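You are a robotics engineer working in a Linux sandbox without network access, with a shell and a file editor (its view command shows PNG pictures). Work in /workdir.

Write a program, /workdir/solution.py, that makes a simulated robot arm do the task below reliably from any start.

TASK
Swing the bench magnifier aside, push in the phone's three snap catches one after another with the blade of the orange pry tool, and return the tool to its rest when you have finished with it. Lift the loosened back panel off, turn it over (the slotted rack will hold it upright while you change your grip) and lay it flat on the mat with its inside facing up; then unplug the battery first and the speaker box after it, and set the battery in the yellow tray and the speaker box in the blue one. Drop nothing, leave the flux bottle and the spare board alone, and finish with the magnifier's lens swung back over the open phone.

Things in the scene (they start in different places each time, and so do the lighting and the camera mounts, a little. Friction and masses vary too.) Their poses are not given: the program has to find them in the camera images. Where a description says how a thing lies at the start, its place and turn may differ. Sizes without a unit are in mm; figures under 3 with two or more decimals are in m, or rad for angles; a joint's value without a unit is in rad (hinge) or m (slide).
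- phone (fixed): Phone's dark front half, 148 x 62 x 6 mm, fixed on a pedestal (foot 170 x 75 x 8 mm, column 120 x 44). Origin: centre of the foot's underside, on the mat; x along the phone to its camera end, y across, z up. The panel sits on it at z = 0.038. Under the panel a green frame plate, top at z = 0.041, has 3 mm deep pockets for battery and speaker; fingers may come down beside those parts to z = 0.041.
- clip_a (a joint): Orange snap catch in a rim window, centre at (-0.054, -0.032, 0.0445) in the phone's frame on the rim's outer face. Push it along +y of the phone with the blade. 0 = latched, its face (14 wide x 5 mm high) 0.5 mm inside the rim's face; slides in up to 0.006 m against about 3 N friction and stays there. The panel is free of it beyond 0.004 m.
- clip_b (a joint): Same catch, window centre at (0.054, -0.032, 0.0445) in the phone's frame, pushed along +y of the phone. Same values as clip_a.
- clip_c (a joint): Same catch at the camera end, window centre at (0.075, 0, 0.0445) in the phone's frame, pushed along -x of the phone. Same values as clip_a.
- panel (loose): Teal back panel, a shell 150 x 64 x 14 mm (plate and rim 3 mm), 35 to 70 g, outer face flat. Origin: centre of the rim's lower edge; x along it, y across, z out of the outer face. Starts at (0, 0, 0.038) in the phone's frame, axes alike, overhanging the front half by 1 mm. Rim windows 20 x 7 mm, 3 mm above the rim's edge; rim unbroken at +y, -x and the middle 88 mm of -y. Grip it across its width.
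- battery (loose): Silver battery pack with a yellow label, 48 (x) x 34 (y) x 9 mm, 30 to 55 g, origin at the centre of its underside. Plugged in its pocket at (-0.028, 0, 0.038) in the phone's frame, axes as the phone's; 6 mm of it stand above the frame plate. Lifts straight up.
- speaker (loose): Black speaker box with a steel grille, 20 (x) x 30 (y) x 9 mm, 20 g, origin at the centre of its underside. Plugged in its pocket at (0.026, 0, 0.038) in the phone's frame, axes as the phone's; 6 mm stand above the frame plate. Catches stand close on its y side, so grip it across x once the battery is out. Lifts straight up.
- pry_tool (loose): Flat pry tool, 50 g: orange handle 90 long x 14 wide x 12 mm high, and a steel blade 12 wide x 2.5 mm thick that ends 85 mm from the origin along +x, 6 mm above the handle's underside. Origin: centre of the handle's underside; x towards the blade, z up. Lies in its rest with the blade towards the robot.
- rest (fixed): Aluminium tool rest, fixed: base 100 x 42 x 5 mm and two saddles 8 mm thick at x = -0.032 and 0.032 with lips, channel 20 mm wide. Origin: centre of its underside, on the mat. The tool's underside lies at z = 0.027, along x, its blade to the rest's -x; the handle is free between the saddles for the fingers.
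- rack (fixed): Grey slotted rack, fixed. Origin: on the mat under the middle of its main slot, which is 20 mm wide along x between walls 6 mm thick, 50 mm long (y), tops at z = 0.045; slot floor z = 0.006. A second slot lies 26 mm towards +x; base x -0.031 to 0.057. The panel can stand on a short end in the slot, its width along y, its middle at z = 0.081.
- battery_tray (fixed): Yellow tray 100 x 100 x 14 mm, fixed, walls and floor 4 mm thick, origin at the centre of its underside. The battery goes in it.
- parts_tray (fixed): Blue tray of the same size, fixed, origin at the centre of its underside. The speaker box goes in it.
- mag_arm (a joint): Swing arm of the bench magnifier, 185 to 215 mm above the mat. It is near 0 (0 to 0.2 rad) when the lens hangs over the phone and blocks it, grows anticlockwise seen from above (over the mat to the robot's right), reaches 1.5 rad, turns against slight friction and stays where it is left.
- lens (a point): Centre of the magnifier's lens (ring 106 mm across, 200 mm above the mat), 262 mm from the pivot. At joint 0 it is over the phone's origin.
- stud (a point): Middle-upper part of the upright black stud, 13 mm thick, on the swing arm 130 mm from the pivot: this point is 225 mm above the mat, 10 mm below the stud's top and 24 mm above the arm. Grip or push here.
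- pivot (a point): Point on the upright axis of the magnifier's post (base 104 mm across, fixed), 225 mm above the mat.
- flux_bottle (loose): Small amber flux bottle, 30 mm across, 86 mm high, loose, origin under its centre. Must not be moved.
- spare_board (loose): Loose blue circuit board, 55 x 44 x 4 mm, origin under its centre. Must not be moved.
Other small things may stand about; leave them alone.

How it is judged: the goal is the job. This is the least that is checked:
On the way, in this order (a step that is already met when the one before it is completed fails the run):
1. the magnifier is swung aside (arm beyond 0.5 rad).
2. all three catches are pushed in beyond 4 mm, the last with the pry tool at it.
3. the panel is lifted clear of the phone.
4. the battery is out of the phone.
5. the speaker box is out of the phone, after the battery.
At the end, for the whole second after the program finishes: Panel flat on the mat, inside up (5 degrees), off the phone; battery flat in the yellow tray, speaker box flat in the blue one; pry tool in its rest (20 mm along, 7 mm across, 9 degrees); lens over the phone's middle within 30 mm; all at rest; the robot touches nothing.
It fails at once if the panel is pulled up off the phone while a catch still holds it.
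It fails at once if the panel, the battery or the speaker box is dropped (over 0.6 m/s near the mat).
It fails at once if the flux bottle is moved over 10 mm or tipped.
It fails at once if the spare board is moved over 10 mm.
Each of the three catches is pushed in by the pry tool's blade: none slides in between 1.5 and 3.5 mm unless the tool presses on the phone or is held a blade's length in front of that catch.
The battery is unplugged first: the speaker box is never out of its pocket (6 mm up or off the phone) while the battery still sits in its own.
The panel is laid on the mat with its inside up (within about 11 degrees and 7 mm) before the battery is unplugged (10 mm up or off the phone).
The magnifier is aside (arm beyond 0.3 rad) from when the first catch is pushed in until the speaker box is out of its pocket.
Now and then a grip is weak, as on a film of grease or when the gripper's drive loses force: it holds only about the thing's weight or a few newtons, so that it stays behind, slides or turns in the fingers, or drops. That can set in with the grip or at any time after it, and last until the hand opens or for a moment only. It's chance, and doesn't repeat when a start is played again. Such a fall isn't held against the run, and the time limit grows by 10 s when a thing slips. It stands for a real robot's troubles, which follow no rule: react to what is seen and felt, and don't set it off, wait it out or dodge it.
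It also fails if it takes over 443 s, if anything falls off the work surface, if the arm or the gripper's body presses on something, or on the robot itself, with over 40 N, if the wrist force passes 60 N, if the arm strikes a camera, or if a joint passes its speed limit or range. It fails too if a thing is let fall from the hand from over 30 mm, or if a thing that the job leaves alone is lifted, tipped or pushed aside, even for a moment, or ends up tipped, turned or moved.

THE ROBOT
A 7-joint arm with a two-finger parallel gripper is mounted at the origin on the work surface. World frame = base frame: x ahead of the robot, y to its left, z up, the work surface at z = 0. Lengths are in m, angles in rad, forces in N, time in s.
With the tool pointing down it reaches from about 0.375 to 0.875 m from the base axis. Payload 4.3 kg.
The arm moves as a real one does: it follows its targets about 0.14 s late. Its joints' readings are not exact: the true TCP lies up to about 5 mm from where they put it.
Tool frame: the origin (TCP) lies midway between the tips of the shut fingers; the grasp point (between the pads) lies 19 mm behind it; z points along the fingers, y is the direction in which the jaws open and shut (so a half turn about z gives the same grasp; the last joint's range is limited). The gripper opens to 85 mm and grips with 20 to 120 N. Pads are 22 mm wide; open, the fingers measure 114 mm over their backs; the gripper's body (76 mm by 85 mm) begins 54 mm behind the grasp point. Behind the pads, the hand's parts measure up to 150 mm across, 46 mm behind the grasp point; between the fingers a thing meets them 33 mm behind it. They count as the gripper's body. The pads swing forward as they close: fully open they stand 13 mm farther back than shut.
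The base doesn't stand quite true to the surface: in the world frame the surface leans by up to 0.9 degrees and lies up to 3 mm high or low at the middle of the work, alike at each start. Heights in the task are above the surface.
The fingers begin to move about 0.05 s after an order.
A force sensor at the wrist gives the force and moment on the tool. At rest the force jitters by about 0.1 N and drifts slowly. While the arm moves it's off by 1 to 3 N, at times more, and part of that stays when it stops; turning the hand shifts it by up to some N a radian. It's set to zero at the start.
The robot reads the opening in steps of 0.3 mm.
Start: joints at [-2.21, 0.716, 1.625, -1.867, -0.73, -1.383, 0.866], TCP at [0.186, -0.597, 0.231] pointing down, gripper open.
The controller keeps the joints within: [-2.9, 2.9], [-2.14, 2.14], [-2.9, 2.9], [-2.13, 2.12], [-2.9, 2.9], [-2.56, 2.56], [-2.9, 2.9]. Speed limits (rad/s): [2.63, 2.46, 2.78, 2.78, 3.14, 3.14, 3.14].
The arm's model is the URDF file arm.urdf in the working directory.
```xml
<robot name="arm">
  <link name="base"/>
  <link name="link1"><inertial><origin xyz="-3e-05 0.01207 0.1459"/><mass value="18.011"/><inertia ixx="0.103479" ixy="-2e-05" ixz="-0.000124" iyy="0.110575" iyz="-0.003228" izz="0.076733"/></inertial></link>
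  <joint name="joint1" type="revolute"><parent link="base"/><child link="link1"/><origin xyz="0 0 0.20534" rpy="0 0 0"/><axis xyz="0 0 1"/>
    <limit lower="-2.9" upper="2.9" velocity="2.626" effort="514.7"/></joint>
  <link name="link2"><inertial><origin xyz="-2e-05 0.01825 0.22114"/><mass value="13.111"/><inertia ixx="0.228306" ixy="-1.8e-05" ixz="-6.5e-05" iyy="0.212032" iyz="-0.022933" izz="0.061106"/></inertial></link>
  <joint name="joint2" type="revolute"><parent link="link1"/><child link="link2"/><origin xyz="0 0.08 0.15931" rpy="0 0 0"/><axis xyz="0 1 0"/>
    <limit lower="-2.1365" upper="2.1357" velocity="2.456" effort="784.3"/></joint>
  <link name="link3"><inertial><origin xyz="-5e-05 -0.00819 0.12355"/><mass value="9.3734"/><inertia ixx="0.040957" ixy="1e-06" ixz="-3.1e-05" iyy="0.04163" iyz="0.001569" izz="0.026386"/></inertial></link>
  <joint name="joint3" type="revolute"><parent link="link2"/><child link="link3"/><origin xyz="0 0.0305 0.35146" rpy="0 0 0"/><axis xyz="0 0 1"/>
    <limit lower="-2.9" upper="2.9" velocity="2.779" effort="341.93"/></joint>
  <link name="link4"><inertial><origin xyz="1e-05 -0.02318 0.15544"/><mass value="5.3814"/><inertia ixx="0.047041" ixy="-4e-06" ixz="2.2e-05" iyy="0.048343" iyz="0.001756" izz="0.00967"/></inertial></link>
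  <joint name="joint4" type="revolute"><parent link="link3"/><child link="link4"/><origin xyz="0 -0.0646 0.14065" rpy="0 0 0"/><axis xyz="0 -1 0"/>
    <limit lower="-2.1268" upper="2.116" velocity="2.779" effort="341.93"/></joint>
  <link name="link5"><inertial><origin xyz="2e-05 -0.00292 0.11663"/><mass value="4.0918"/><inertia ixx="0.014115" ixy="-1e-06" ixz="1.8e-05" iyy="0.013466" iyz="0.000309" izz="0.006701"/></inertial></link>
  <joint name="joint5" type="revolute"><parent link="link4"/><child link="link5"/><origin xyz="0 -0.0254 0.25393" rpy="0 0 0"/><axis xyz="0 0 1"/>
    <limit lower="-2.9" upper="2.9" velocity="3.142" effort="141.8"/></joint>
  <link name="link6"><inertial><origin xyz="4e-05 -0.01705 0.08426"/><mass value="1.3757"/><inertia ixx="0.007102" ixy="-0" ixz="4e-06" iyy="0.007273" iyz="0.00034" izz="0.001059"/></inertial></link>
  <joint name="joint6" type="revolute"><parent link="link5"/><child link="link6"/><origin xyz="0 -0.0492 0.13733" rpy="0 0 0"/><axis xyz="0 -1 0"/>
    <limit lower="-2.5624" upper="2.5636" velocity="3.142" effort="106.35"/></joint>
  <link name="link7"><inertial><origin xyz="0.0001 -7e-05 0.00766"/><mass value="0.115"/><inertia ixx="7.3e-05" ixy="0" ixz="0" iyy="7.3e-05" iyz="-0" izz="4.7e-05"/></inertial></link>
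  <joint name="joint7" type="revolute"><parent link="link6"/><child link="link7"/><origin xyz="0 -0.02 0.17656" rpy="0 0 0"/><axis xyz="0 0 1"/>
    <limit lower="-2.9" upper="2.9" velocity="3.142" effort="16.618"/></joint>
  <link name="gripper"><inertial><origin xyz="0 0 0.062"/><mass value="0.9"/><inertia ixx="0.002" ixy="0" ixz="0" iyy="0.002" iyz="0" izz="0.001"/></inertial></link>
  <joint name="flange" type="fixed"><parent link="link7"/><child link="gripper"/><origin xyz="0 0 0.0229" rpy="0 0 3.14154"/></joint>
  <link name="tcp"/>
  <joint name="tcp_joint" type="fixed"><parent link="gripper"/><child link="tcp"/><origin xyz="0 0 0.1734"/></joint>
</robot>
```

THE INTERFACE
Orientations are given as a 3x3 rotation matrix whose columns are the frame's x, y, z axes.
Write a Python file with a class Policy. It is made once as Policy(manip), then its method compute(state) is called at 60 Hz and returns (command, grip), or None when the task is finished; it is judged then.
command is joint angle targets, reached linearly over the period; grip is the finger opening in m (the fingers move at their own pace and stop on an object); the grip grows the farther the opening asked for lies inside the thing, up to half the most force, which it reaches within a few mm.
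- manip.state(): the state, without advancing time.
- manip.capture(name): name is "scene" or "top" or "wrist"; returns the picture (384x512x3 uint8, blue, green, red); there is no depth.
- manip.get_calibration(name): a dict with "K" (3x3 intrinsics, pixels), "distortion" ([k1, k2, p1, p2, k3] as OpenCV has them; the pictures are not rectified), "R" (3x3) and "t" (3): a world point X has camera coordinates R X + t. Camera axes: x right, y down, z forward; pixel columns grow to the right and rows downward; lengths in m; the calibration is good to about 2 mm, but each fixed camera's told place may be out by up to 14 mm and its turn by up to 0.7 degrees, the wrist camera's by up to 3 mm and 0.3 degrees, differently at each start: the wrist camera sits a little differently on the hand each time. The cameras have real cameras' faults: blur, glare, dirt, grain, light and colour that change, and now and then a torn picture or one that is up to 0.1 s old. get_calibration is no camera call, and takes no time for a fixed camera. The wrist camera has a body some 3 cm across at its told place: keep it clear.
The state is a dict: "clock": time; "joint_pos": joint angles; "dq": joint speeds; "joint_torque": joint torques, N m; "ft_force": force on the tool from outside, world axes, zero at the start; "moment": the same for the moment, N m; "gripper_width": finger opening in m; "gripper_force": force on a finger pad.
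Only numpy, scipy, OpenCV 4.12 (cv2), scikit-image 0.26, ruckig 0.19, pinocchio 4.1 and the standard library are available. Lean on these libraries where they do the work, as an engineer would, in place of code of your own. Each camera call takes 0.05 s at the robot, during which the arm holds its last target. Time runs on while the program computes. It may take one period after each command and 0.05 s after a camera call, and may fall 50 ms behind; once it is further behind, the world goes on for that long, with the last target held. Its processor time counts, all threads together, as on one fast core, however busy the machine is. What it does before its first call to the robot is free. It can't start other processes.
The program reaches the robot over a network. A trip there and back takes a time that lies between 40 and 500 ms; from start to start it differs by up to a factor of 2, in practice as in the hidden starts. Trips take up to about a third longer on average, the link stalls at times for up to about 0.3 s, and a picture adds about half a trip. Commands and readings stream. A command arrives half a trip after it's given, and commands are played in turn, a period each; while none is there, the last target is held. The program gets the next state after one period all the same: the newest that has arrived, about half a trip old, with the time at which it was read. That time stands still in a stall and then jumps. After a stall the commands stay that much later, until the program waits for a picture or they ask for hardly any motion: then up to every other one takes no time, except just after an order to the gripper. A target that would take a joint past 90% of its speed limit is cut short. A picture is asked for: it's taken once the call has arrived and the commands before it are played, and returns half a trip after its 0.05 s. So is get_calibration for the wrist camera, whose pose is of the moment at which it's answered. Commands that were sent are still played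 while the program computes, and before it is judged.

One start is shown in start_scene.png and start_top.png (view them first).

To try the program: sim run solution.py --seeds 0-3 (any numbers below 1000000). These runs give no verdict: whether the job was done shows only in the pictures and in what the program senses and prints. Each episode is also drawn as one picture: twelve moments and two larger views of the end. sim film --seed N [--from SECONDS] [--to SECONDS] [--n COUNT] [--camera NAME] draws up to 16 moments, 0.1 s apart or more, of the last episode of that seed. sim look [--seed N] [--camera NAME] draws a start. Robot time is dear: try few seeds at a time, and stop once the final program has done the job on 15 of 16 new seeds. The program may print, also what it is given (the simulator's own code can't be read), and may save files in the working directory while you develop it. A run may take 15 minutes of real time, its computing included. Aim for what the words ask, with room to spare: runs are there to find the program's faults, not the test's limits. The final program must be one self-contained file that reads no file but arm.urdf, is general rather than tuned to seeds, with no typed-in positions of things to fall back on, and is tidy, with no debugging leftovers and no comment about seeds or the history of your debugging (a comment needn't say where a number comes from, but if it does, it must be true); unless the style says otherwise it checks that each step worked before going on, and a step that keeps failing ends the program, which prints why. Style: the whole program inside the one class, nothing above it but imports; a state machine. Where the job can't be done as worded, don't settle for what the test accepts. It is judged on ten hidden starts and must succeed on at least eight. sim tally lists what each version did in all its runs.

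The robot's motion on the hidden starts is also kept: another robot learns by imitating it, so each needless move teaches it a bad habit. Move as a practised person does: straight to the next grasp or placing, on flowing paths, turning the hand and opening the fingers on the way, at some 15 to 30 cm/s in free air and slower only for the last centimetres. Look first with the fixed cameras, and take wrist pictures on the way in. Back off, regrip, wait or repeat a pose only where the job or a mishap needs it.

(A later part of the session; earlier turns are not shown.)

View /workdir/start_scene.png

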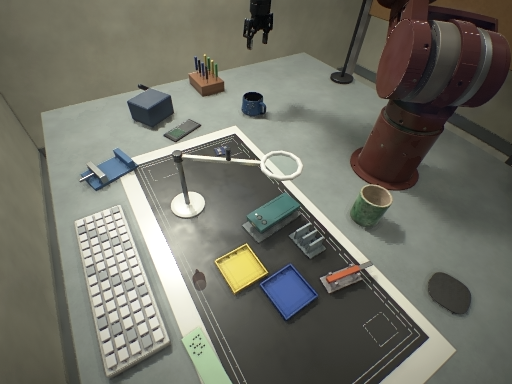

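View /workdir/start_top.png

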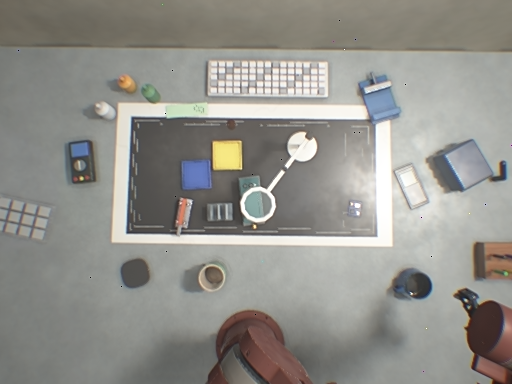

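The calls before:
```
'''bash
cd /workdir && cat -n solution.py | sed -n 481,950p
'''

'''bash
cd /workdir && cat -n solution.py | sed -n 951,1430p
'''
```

```text
   481	        yield from self.wait(0.2)
   482	        down, rest = -np.eye(7)[2], self.state["ft_force"][2]
   483	        floor = self.at[2] - reach
   484	        for _ in range(round((reach / 0.0013 + 0.5) / self.PERIOD)):
   485	            yield from self.step_to(self.at + min(0.0013 * self.PERIOD, self.at[2] - floor) * down)
   486	            if self.state["ft_force"][2] - rest > 2:
   487	                height = self.hand_pose(self.state["joint_pos"])[2, 3]
   488	                yield from self.step_to(self.at + (self.at[2] - height - 0.0015) * down)
   489	                yield from self.wait(0.3)
   490	                return
   491	
   492	    def look(self):
   493	        """A wrist picture, taken once the arm is still."""
   494	        yield from self.settle()
   495	        picture = self.manip.capture("wrist")
   496	        self.state = self.manip.state()
   497	        if self.held and self.empty_handed():
   498	            self.drop_held(self.state)
   499	        return self.make_view(picture, self.hand_pose(self.state["joint_pos"]), self.state["gripper_width"])
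   500	
   501	    def look_at(self, place, height):
   502	        """A wrist picture from above a place, from whichever side there is room."""
   503	        boxes = self.obstacles()
   504	        for z in (height, 0.27):
   505	            for turn in np.radians([0, -45, 45, -90, 90, -135, 135, 180]):
   506	                hand = self.frame(*place, z, self.at[3] + turn) @ self.frame(-0.055) @ self.hand()
   507	                if self.clearance([self.way(hand)], boxes, self.OPEN).min() > 0.015 and self.reachable(hand):
   508	                    yield from self.travel(hand, opening=self.OPEN)
   509	                    return (yield from self.look())
   510	        return (yield from self.look())
   511	
   512	    def sight(self, name, span, turn, least=0.45):
   513	        """Measures a thing from here, or, as glare may hide it, from a little to either side."""
   514	        first, side = self.pose(self.at), 1
   515	        while True:
   516	            view = yield from self.look()
   517	            if self.locate(name, view, span, turn, least):
   518	                return view
   519	            self.failed(f"the wrist camera doesn't find the {name}")
   520	            span, turn, least, side = span + 0.008, turn + 0.08, max(least - 0.1, 0.4), -side
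   521	            yield from self.travel(first @ self.frame(0, 0.045 * side, -0.045))
   522	
   523	    def drop_held(self, reading):
   524	        self.poses[self.held] = self.hand_pose(reading["joint_pos"]) @ self.in_hand
   525	        raise self.Mishap(f"the {self.held} slipped out of the fingers")
   526	
   527	    # ------------------------------------------------------------------ planning
   528	
   529	    def in_place(self, name):
   530	        """Whether a thing lies where the job wants it in the end."""
   531	        pose = self.poses[name]
   532	        if name == "tool":
   533	            off = np.linalg.inv(self.tool_home) @ pose
   534	            return (abs(off[:3, 3]) < (0.009, 0.004, 0.002)).all() and off[0, 0] > 0.995
   535	        if name == "panel":
   536	            (x0, x1, y0, y1), (x, y, z) = self.mat, pose[:3, 3]
   537	            return pose[2, 2] < -0.999 and z < 0.016 and x0 + 0.03 < x < x1 - 0.03 and y0 + 0.03 < y < y1 - 0.03
   538	        off = np.linalg.inv(self.poses[self.TRAYS[name]]) @ pose
   539	        return (abs(off[:3, 3]) < (0.04, 0.04, 0.006)).all() and off[2, 2] > 0.998
   540	
   541	    @staticmethod
   542	    def standing(pose):
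   543	        return abs(pose[2, 0]) > 0.8
   544	
   545	    def plan_push(self, window):
   546	        """The way with the blade at a window, and its change per depth; slanted if something stands in line."""
   547	        boxes, to_hand = self.obstacles("phone", *self.SEATS), np.linalg.inv(self.in_hand @ self.frame(*self.BLADE_TIP))
   548	        options = []
   549	        for slant in np.radians(np.arange(-36, 37, 3)):
   550	            lead = 0.006 * np.sin(slant)  # of the blade's foremost corner
   551	            tip = window @ self.frame(0.0015, 0.4 * lead, 0, slant) @ self.frame(-(0.0015 + abs(lead)) / np.cos(slant))
   552	            at_rim, feed = self.way(tip @ to_hand), np.r_[tip[:3, 0] / np.cos(slant), np.zeros(4)]
   553	            room = self.clearance([at_rim + s * feed for s in (-self.STANDOFF, -0.008, self.CATCH_STOP)], boxes, self.opening)
   554	            options.append((np.hypot(slant / 0.55, max(0.016 - room.min(), 0) / 0.007), at_rim, feed))
   555	        return min(options, key=lambda option: option[0])[1:]
   556	
   557	    def plan_grasp(self, name):
   558	        """A grasp from above on the tool or a part, as deep as there is room for: (pose, width, opening)."""
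   559	        length, width, _ = self.SIZES[name]
   560	        across_y, across_x = [(0, width), (np.pi, width)], [(np.pi / 2, length), (-np.pi / 2, length)]
   561	        groups = {"tool": (across_y[1:], across_y[:1]), "battery": (across_y, across_x), "speaker": (across_x, across_y)}
   562	        boxes, middle = self.obstacles(name), self.poses[name] @ self.frame(0.005 * (name == "tool"))
   563	        for tilt, play, group, height in itertools.product(
   564	                (0, 0.4, -0.4), (0.02, 0.012, 0.005)[name != "tool":], groups[name], (-0.002, 0.002, 0.0042, 0.006)[name != "tool":]):
   565	            grasps = [(middle @ self.frame(z=height + 0.011 * abs(tilt), yaw=turn) @ self.hand(tilt) @ self.frame(z=self.setback(w)), w)
   566	                      for turn, w in group]
   567	            for grasp, w in sorted(grasps, key=lambda option: abs(self.way(option[0])[3] - self.at[3])):
   568	                if (self.tips_clear(grasp, w, w + play, boxes)
   569	                        and self.clearance([self.way(grasp)], boxes, w + play, pads=False)[0] > 0 and self.reachable(grasp)):
   570	                    return grasp, w, w + play
   571	        raise self.GiveUp(f"there is no room to grip the {name}")
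   572	
   573	    def tips_clear(self, grasp, width, opening, boxes):
   574	        """Whether the fingertips miss the mat and the boxes as they close from an opening to a width."""
   575	        tips = self.apply(grasp, [[x, side * (w / 2 + y), z - self.setback(w)] for w in (width, opening) for side in (-1, 1)
   576	                                  for x in (-0.011, 0, 0.011) for y, z in ((0.001, 0), (0.004, 0), (0.008, 0), (0.009, -0.01))])
   577	        return min(self.distance(tips, boxes).min(), tips[:, 2].min()) > 0.001
   578	
   579	    def panel_grasp(self, panel, heading, tilt):
   580	        """The hand across the panel's middle, the fingertips 11 mm into its 14 mm thickness."""
   581	        across = panel[:3, 1] * np.sign(panel[:3, 1] @ [np.sin(heading), -np.cos(heading), 0])
   582	        grasp = self.hand(0, np.arctan2(across[0], -across[1]), -np.arcsin(across[2]))
   583	        grasp = grasp @ self.nudge(np.eye(4), [0, 0, 0, 0, -tilt, 0])
   584	        inward = panel[:3, 2] * np.sign(panel[:3, 2] @ grasp[:3, 2])
   585	        corner = 0.011 * abs(grasp[:3, 0] @ inward)
   586	        tips = self.apply(panel, [0, 0, 0.007]) + (0.004 - corner) * inward
   587	        grasp[:3, 3] = tips + self.setback(self.SIZES["panel"][1]) * grasp[:3, 2]
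   588	        return grasp
   589	
   590	    def plan_panel_grasp(self):
   591	        """The roomiest grasp from which the panel can go on: (pose, whether it's from the inner side)."""
   592	        panel, boxes = self.poses["panel"], self.obstacles("panel")
   593	        along = np.arctan2(panel[0, 1], -panel[1, 1])
   594	        options = []
   595	        for heading in (along, along + np.pi):
   596	            for tilt in (-0.8, -0.4, 0, 0.3, 0.5, 0.58, 0.68, 0.8):
   597	                grasps = [self.panel_grasp(panel, heading, tilt) @ self.frame(z=-back) for back in (0, 0.003, 0.006)]
   598	                grasp = next((g for g in grasps if self.tips_clear(g, self.SIZES["panel"][1], self.OPEN, boxes)), None)
   599	                if grasp is None:
   600	                    continue
   601	                in_hand = np.linalg.inv(grasp) @ panel
   602	                from_inside = in_hand[2, 2] > 0.55
   603	                from_outside = in_hand[2, 2] < -0.6 and in_hand[0, 2] < -0.4
   604	                if not (from_inside or from_outside) or not self.reachable(grasp):
   605	                    continue
   606	                way = self.way(grasp)
   607	                merit = min(self.clearance([way], boxes, self.OPEN, pads=False)[0], 0.025) - 0.002 * abs(way[3] - self.at[3])
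   608	                if from_inside:
   609	                    options.append((merit + 0.02 - 0.01 * abs(in_hand[0, 2] - 0.3), len(options), grasp, True))
   610	                else:
   611	                    options.append((min(merit, self.best_slot(in_hand)[0]), len(options), grasp, False))
   612	        if not options or max(options)[0] == -np.inf:
   613	            raise self.GiveUp("the panel lies so that it can't be gripped and turned over")
   614	        return max(options)[2:]
   615	
   616	    def slot(self, side, facing, up):
   617	        """The panel in the rack, given three signs: the slot's side, the way its outer face looks, the way its x points."""
   618	        x, z = np.array([0, 0, up]), np.array([facing, 0, 0])
   619	        pose = self.frame(0.013 * side - 0.007 * facing, 0, 0.081)
   620	        pose[:3, :3] = np.c_[x, np.cross(z, x), z]
   621	        return self.poses["rack"] @ pose
   622	
   623	    def best_slot(self, in_hand):
   624	        """The roomiest pose in the rack from which a panel held so can be regripped: (merit, pose or None)."""
   625	        boxes, options = self.obstacles("panel"), []
   626	        for side, facing in ((1, 1), (-1, -1), (-1, 1), (1, -1)):
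   627	            slot = self.slot(side, facing, -np.sign(in_hand[2, 0]))
   628	            way = self.way(slot @ np.linalg.inv(in_hand))
   629	            for tilt, margin, penalty in ((self.REGRIP_TILTS[1], 0.08, 0), (self.REGRIP_TILTS[2], 0.04, 0.015)):
   630	                ways = [way, self.way(self.panel_grasp(slot, way[3], tilt))]
   631	                room = self.clearance(ways, boxes, self.OPEN, pads=False).min()
   632	                if -1.3 < way[4] < -0.2 and room > 0:
   633	                    options.append((min(room, 0.025) - 0.0015 * abs(way[3] - self.at[3]) - penalty, slot, ways, margin))
   634	        for merit, slot, ways, margin in sorted(options, key=lambda option: -option[0]):
   635	            if self.solve([(way, self.FAST) for way in ways], step=0.06, margin=margin):
   636	                return merit, slot
   637	        return -np.inf, None
   638	
   639	    def plan_laying(self):
   640	        """The nearest clear place on the mat for the held panel."""
   641	        (x0, x1, y0, y1), boxes = self.mat, self.obstacles()
   642	        x, y = (a.ravel() for a in np.meshgrid(np.arange(x0, x1, 0.015), np.arange(y0, y1, 0.015)))
   643	        ahead, up = np.sign(self.in_hand[0, 0]), -np.sign(self.in_hand[2, 2])
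   644	        flat = self.frame(z=0.014 * (up < 0)) @ np.diag([ahead, ahead * up, up, 1])
   645	        footprint = np.array([[a, b, 0.007] for a in np.linspace(-0.075, 0.075, 6) for b in (-0.032, 0, 0.032)]
   646	                             + [[a, b, 0.007] for a in (-0.015, 0.015) for b in (-0.058, 0.058)])
   647	        spots, costs = [], []
   648	        for turn in np.radians(np.arange(-150, 181, 30)):
   649	            turned = self.frame(yaw=self.at[3] + turn) @ flat
   650	            dx, dy = abs(self.apply(turned, footprint)[:, :2]).max(0) + 0.015
   651	            fits = (x > x0 + dx) & (x < x1 - dx) & (y > y0 + dy) & (y < y1 - dy)
   652	            spots.append(np.tile(turned, (fits.sum(), 1, 1)))
   653	            spots[-1][:, :2, 3] = np.c_[x[fits], y[fits]]
   654	            costs.append(np.hypot(x[fits] - self.at[0], y[fits] - self.at[1]) + 0.08 * abs(turn))
   655	        spots = np.concatenate(spots)[np.concatenate(costs).argsort()]
   656	        for margin in (0.022, 0.012):
   657	            for batch in np.array_split(spots, len(spots) // 150):
   658	                points = np.einsum("nij,pj->npi", batch[:, :3, :3], footprint) + batch[:, None, :3, 3]
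   659	                for spot in batch[self.distance(points, boxes).min(1) > margin]:
   660	                    if self.room_to_lay(spot, margin - 0.005, boxes):
   661	                        return spot
   662	        raise self.GiveUp("there is no clear place on the mat for the panel")
   663	
   664	    def room_to_lay(self, spot, margin, boxes=None):
   665	        place = spot @ np.linalg.inv(self.in_hand)
   666	        ways = [self.way(self.frame(z=z) @ place) for z in (0.1, 0.05, 0)]
   667	        return (self.clearance(ways, boxes or self.obstacles(), self.OPEN).min() > margin
   668	                and self.solve([(way, self.FAST) for way in ways], step=0.06, margin=0.12) is not None)
   669	
   670	    def reachable(self, hand):
   671	        return self.solve([(self.way(self.frame(z=z) @ hand), self.FAST) for z in (0.04, 0)], step=0.06, margin=0.12) is not None
   672	
   673	    @staticmethod
   674	    def make_solids():
   675	        """Per thing, boxes that enclose it: [(size, centre)] in mm."""
   676	        def shell(a, b, height, wall, floor):
   677	            return ([((a, b, wall), (0, 0, floor))]
   678	                    + [((a, wall, height), (0, s * (b - wall) / 2, height / 2)) for s in (-1, 1)]
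   679	                    + [((wall, b, height), (s * (a - wall) / 2, 0, height / 2)) for s in (-1, 1)])
   680	
   681	        return {
   682	            "phone": [((170, 75, 8), (0, 0, 4)), ((148, 62, 41), (0, 0, 20.5)), ((16, 16, 25), (-85, 0, 12))],
   683	            "panel": shell(150, 64, 14, 3, 12.5),
   684	            "battery": [((48, 34, 9), (0, 0, 4.5))],
   685	            "speaker": [((20, 30, 9), (0, 0, 4.5))],
   686	            "tool": [((130, 14, 12), (20, 0, 6))],
   687	            "rest": [((110, 42, 5), (0, 0, -24.5))] + [((10, 34, 34), (x, 0, -10)) for x in (-32, 32)],
   688	            "rack": [((88, 60, 6), (0, 0, 3)), ((58, 50, 45), (0, 0, 22.5))],
   689	            "yellow tray": shell(100, 100, 14, 4, 2),
   690	            "blue tray": shell(100, 100, 14, 4, 2),
   691	            "bottle": [((32, 20, 52), (0, 0, 26)), ((20, 32, 52), (0, 0, 26)), ((12, 12, 88), (0, 0, 44))],
   692	            "board": [((70, 70, 6), (0, 0, 3))],
   693	            "magnifier": [((104, 104, 14), (0, 0, 7)), ((30, 30, 220), (0, 0, 110)), ((210, 16, 20), (105, 0, 195)),
   694	                          ((14, 14, 35), (130, 0, 218)), ((106, 106, 20), (262, 0, 200))]}
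   695	
   696	    def obstacles(self, *without):
   697	        """Boxes round the things, whatever stands round the mat, and the scene camera: (inverse poses, half sizes)."""
   698	        boxes = [(pose @ self.frame(*np.divide(centre, 1000)), np.divide(size, 2000))
   699	                 for name, pose in self.poses.items() if name not in (self.held, *without)
   700	                 for size, centre in self.solids[name]]
   701	        inside = [self.mat[::2] - 0.055, self.mat[1::2] + 0.055]
   702	        if self.wanted and not self.held:
   703	            inside += [self.poses[self.wanted][:2, 3] + margin for margin in (-0.06, 0.06)]
   704	        (x0, y0), (x1, y1) = np.min(inside, 0), np.max(inside, 0)
   705	        if "surroundings" not in without:
   706	            boxes += [(self.frame(x, y), (1, 1, 0.115)) for x, y in ((x0 - 1, 0), (x1 + 1, 0), (0, y0 - 1), (0, y1 + 1))]
   707	        scene = self.cameras["scene"]
   708	        boxes.append((self.frame(*-scene["R"].T @ scene["t"]), (0.05, 0.05, 0.05)))
   709	        return np.linalg.inv([pose for pose, _ in boxes]), np.array([half for _, half in boxes])
   710	
   711	    @staticmethod
   712	    def distance(points, boxes):
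   713	        """From each point to the nearest box; negative inside one."""
   714	        inverse, half = boxes
   715	        flat = np.float32(points.reshape(-1, 3))
   716	        gaps = [abs(flat @ np.float32(inverse[:, k, :3].T) + np.float32(inverse[:, k, 3])) - np.float32(half[:, k])
   717	                for k in range(3)]
   718	        inside = np.minimum(np.maximum(np.maximum(gaps[0], gaps[1]), gaps[2]), 0)
   719	        return (np.sqrt(sum(np.maximum(gap, 0) ** 2 for gap in gaps)) + inside).min(1).reshape(points.shape[:-1])
   720	
   721	    def clearance(self, ways, boxes, opening, pads=True):
   722	        """For each way, the room round the wrist and the hand; round the pads and their load too, unless told not."""
   723	        y, back = opening / 2, self.setback(opening)
   724	        half = [(0.02, 0.022, -0.091, 0.022), (-0.02, 0.022, -0.091, 0.022), (0, y / 2 + 0.005, -0.068 - back / 2, 0.021),
   725	                (0, y + 0.021, -0.053 - back, 0.013), (0, y / 2 + 0.037, -0.072 - 1.4 * back, 0.014),
   726	                (0, 0.054, -0.092 - 1.7 * back, 0.014)]
   727	        half += [(0, y + 0.002, -0.009 - back, 0.011), (0, y + 0.005, -0.028 - back, 0.012)] * pads
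   728	        balls = half + [(x, -y, z, radius) for x, y, z, radius in half]
   729	        balls += [(0, 0, -0.135, 0.045), (0, 0, -0.2, 0.045), (0, 0, -0.27, 0.05), (0, 0, -0.373, 0.115),
   730	                  (0.084, 0.008, -0.143, 0.022)]
   731	        if self.held and pads:
   732	            a, b, c = np.divide(self.SIZES[self.held], 2)
   733	            ahead = self.BLADE_TIP[0] if self.held == "tool" else a
   734	            balls += [(*self.apply(self.in_hand, [x, y, c]), c + 0.001) for x in np.linspace(c - a, ahead - c, 8)
   735	                      for y in np.linspace(c - b, b - c, 1 + int(b / 0.012))]
   736	        balls, ways = np.array(balls), np.array(ways)
   737	        turns = Rotation.from_euler("ZYX", ways[:, 3:6] + [0, 0, np.pi]).as_matrix()
   738	        points = np.einsum("nij,pj->npi", turns, balls[:, :3]) + ways[:, None, :3]
   739	        return (self.distance(points, boxes) - balls[:, 3]).min(1)
   740	
   741	    def route(self, start, end, opening):
   742	        """Ways between two others: the arc that is best for its length and for the room it keeps."""
   743	        boxes, up = self.obstacles(), np.eye(7)[2]
   744	        arcs = [[start, end]]
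   745	        for top in min(start[2], end[2]) + np.arange(0.02, 0.3, 0.02):
   746	            for shares in ((0.33, 0.67), (0.15, 0.85), (0, 0.7), (0.3, 1), (0, 1)):
   747	                over = [start + s * (end - start) for s in shares]
   748	                arcs.append([start, *(way + max(top - way[2], 0) * up for way in over), end])
   749	        spans = [np.cumsum([0] + [self.length(leg) + 1e-6 for leg in np.diff(arc, axis=0)]) for arc in arcs]
   750	        best, least = None, np.inf
   751	        for span, arc in sorted(zip(spans, arcs), key=lambda pair: pair[0][-1]):
   752	            if span[-1] >= least:
   753	                break
   754	            s, step = np.linspace(0, span[-1], 3 + int(span[-1] / 0.012), retstep=True)
   755	            ways = sum(np.array([np.interp(s + ahead, span, k) for k in np.transpose(arc)]).T
   756	                       for ahead in (-0.035, -0.012, 0.012, 0.035)) / 4  # corners get cut
   757	            squeeze = np.maximum(1 - self.clearance(ways, boxes, opening) / self.ROOM, 0)
   758	            cost = span[-1] + 30 * step * (squeeze ** 4).sum()
   759	            if cost < least:
   760	                best, least = arc, cost
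   761	        return best[1:-1]
   762	
   763	    def rise(self, height, speed=NEAR):
   764	        return [(self.at + height * np.eye(7)[2], speed)]
   765	
   766	    def descent(self, goal):
   767	        """Legs that come straight down on a hand pose."""
   768	        return [(self.frame(z=0.007) @ goal, self.NEAR * 0.7), (goal, self.FINE * 0.8)]
   769	
   770	    # ------------------------------------------------------------------ motion
   771	
   772	    def legs_to(self, goal, opening=0.0):
   773	        """Legs that take the hand clear of here and across to a pose."""
   774	        start, end = self.leaving[-1][0] if self.leaving else self.at, self.way(goal)
   775	        arc = self.route(start, end, max(self.opening, opening))
   776	        legs, self.leaving = self.leaving, []
   777	        return legs + [(way, self.FAST) for way in (*arc, end)]
   778	
   779	    def travel(self, goal, *then, opening=None):
   780	        """One flowing move to a hand pose and on by more legs, setting the fingers on the way."""
   781	        clear, legs = len(self.leaving), self.legs_to(goal, opening or 0.0)
   782	        if opening and opening < self.opening:  # no faster than the fingers close
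   783	            span = self.length(legs[-1][0] - (legs[clear - 1][0] if clear else self.at))
   784	            speed = (span + 0.001) / ((self.opening - opening) / self.FINGER_SPEED + 0.15)
   785	            legs[clear:] = [(way, min(speed, self.FAST)) for way, _ in legs[clear:]]
   786	        yield from self.move(*legs, *then, opening=opening and (clear, opening))
   787	
   788	    def move(self, *legs, opening=None, blend=0.45):
   789	        """Runs through the legs (pose or way, speed) with rounded corners, watching force and grip.
   790	
   791	        opening: (after how many legs, the finger opening ordered then).
   792	        """
   793	        legs = [(self.way(goal) if np.ndim(goal) == 2 else goal, speed) for goal, speed in legs]
   794	        path = self.solve(legs)
   795	        if path is None:
   796	            raise self.GiveUp(f"the arm can't reach {np.round(legs[-1][0][:3], 3)}")
   797	        knots, times, ends = path
   798	        cue = np.interp(opening[0], np.arange(len(ends)), ends) + blend / 2 if opening else np.inf
   799	        n = round(blend / self.PERIOD)
   800	        window = np.hanning(n + 2)[1:-1]
   801	        clock = np.arange(2 - n, times[-1] / self.PERIOD + n) * self.PERIOD
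   802	        track = np.array([np.convolve(np.interp(clock, times, k), window / window.sum(), "valid") for k in knots.T]).T
   803	        blocked = 0  # periods in a row with a force against the motion
   804	        for tick, row in enumerate(track):
   805	            if tick * self.PERIOD >= cue:
   806	                self.opening = opening[1]
   807	            self.q, self.at = row[:7], row[7:]
   808	            yield
   809	            reading, force = self.state, self.state["ft_force"]
   810	            lead = self.at[:3] - self.hand_pose(reading["joint_pos"])[:3, 3]
   811	            blocked = blocked + 1 if np.linalg.norm(force) > self.BUMP and force @ lead < -0.001 * self.BUMP else 0
   812	            if blocked and self.held:
   813	                self.sure = False
   814	            if blocked > 4:
   815	                yield from self.back_off(track[:tick + 1]) if np.linalg.norm(lead) < 0.03 else self.brake(track, tick)
   816	                raise self.Mishap(f"the hand bumped into something in state {self.state_name}")
   817	            if self.held and self.empty_handed():
   818	                sinking = lead[2] < -0.003 and np.hypot(*lead[:2]) < 0.02
   819	                yield from self.back_off(track[:tick + 1]) if sinking else self.brake(track, tick)
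   820	                self.drop_held(reading)
   821	
   822	    def brake(self, track, tick):
   823	        """Comes to rest along a track."""
   824	        for index in tick + np.cumsum(np.linspace(1, 0, 14)):
   825	            self.q, self.at = np.split(np.array([np.interp(index, np.arange(len(track)), k) for k in track.T]), 2)
   826	            yield
   827	
   828	    def back_off(self, track):
   829	        """Retraces a track to 5 mm short of where the readings have the hand."""
   830	        stopped = np.linalg.norm(track[:, :7] - self.state["joint_pos"], axis=1).argmin()
   831	        behind = np.flatnonzero(np.linalg.norm(track[:stopped + 1, 7:10] - track[stopped, 7:10], axis=1) > 0.005)
   832	        start, end = track[-1], track[behind[-1] if len(behind) else 0]
   833	        ticks = 8 + int(abs(end - start)[:7].max() / self.PERIOD)
   834	        for s in np.sin(np.arange(1, ticks + 1) / ticks * np.pi / 2):
   835	            self.q, self.at = np.split(start + s * (end - start), 2)
   836	            yield
   837	
   838	    def step_to(self, way):
   839	        q = self.inverse(self.q, way)
   840	        if q is None:
   841	            raise self.GiveUp(f"the arm can't reach {np.round(way[:3], 3)}")
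   842	        self.q, self.at = q, way
   843	        yield
   844	        if self.held and self.empty_handed():
   845	            self.drop_held(self.state)
   846	
   847	    def solve(self, legs, step=0.015, margin=0.03):
   848	        """Rows of joint angles and way along straight legs from here, their times and the legs' times; or None."""
   849	        q, at = self.q, self.at
   850	        knots, times, ends = [np.r_[q, at]], [0.0], [0.0]
   851	        for way, speed in legs:
   852	            delta = way - at
   853	            count = 1 + int(self.length(delta) / step)
   854	            least = max(np.linalg.norm(delta[:3]) / speed, np.linalg.norm(delta[3:6]) / self.TURN, 1e-3) / count
   855	            for between in np.linspace(at, way, count + 1)[1:]:
   856	                before, q = q, self.inverse(q, between)
   857	                if q is None or (abs(q) > self.JOINT_RANGE - 0.03).any():
   858	                    return None
   859	                times.append(times[-1] + max(least, (abs(q - before) / self.JOINT_SPEED).max() / 0.6))
   860	                knots.append(np.concatenate([q, between]))
   861	            if (abs(q) > self.JOINT_RANGE - margin).any():
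   862	                return None
   863	            at = way
   864	            ends.append(times[-1])
   865	        return np.array(knots), np.array(times), ends
   866	
   867	    def inverse(self, q, way):
   868	        """The joint angles near q that put the hand at a way, or None."""
   869	        position, turn = way[:3] + (0, 0, self.SURFACE), pin.rpy.rpyToMatrix(way[5] + np.pi, way[4], way[3])
   870	        q = q.copy()
   871	        q[2] = way[6]
   872	        for _ in range(12):
   873	            J = pin.computeFrameJacobian(self.model, self.data, q, self.tcp, pin.LOCAL_WORLD_ALIGNED)
   874	            now = self.data.oMf[self.tcp]
   875	            error = np.concatenate([position - now.translation, pin.log3(turn @ now.rotation.T)])
   876	            change = np.linalg.solve(J[:, self.SOLVED], error)
   877	            size = abs(change).max()
   878	            q[self.SOLVED] += change * min(1, 0.4 / (size + 1e-12))
   879	            if size < 0.003:
   880	                return q
   881	        return None
   882	
   883	    def wait(self, seconds):
   884	        for _ in range(round(seconds / self.PERIOD)):
   885	            yield
   886	
   887	    def settle(self):
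   888	        """Waits until the readings show the arm at its target."""
   889	        for _ in range(120):
   890	            if abs(self.state["joint_pos"] - self.q).max() < 0.008 and abs(self.state["dq"]).max() < 0.05:
   891	                return
   892	            yield
   893	
   894	    # ------------------------------------------------------------------ geometry
   895	
   896	    def hand_pose(self, q):
   897	        pin.forwardKinematics(self.model, self.data, np.asarray(q))
   898	        return self.frame(z=-self.SURFACE) @ pin.updateFramePlacement(self.model, self.data, self.tcp).homogeneous
   899	
   900	    @staticmethod
   901	    def frame(x=0.0, y=0.0, z=0.0, yaw=0.0):
   902	        c, s = np.cos(yaw), np.sin(yaw)
   903	        return np.array([[c, -s, 0, x], [s, c, 0, y], [0, 0, 1, z], [0, 0, 0, 1]])
   904	
   905	    @staticmethod
   906	    def hand(tilt=0.0, heading=0.0, roll=0.0):
   907	        """The hand at the origin, pointing down."""
   908	        T = np.eye(4)
   909	        T[:3, :3] = pin.rpy.rpyToMatrix(roll + np.pi, tilt, heading)
   910	        return T
   911	
   912	    def pose(self, way):
   913	        T = self.hand(way[4], way[3], way[5])
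   914	        T[:3, 3] = way[:3]
   915	        return T
   916	
   917	    def way(self, T):
   918	        """The way of a hand pose, its heading in the turn that the last joint can reach."""
   919	        roll, tilt, heading = pin.rpy.matrixToRpy(T[:3, :3].copy())
   920	        middle = np.arctan2(T[1, 3], T[0, 3]) - 0.7
   921	        return np.r_[T[:3, 3], middle + self.wrap(heading - middle), tilt, self.wrap(roll - np.pi), self.ELBOW]
   922	
   923	    @staticmethod
   924	    def length(delta):
   925	        return max(np.linalg.norm(delta[:3]), 0.2 * np.linalg.norm(delta[3:]))
   926	
   927	    @staticmethod
   928	    def wrap(angle):
   929	        return (angle + np.pi) % (2 * np.pi) - np.pi
   930	
   931	    @staticmethod
   932	    def yaw(T):
   933	        return np.arctan2(T[1, 0], T[0, 0])
   934	
   935	    @staticmethod
   936	    def apply(T, points):
   937	        return np.asarray(points) @ T[:3, :3].T + T[:3, 3]
   938	
   939	    @staticmethod
   940	    def nudge(T, change):
   941	        """A pose shifted, and turned about its own origin, along the base axes."""
   942	        T = T.copy()
   943	        T[:3, :3] = pin.exp3(np.array(change[3:6], float)) @ T[:3, :3]
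   944	        T[:3, 3] += change[:3]
   945	        return T
   946	
   947	    @staticmethod
   948	    def setback(opening):
   949	        """How far behind the TCP the fingertips are: they swing on 57 mm links."""
   950	        return 0.0569 - np.sqrt(0.05715 ** 2 - (opening / 2 - 0.0054) ** 2)
```

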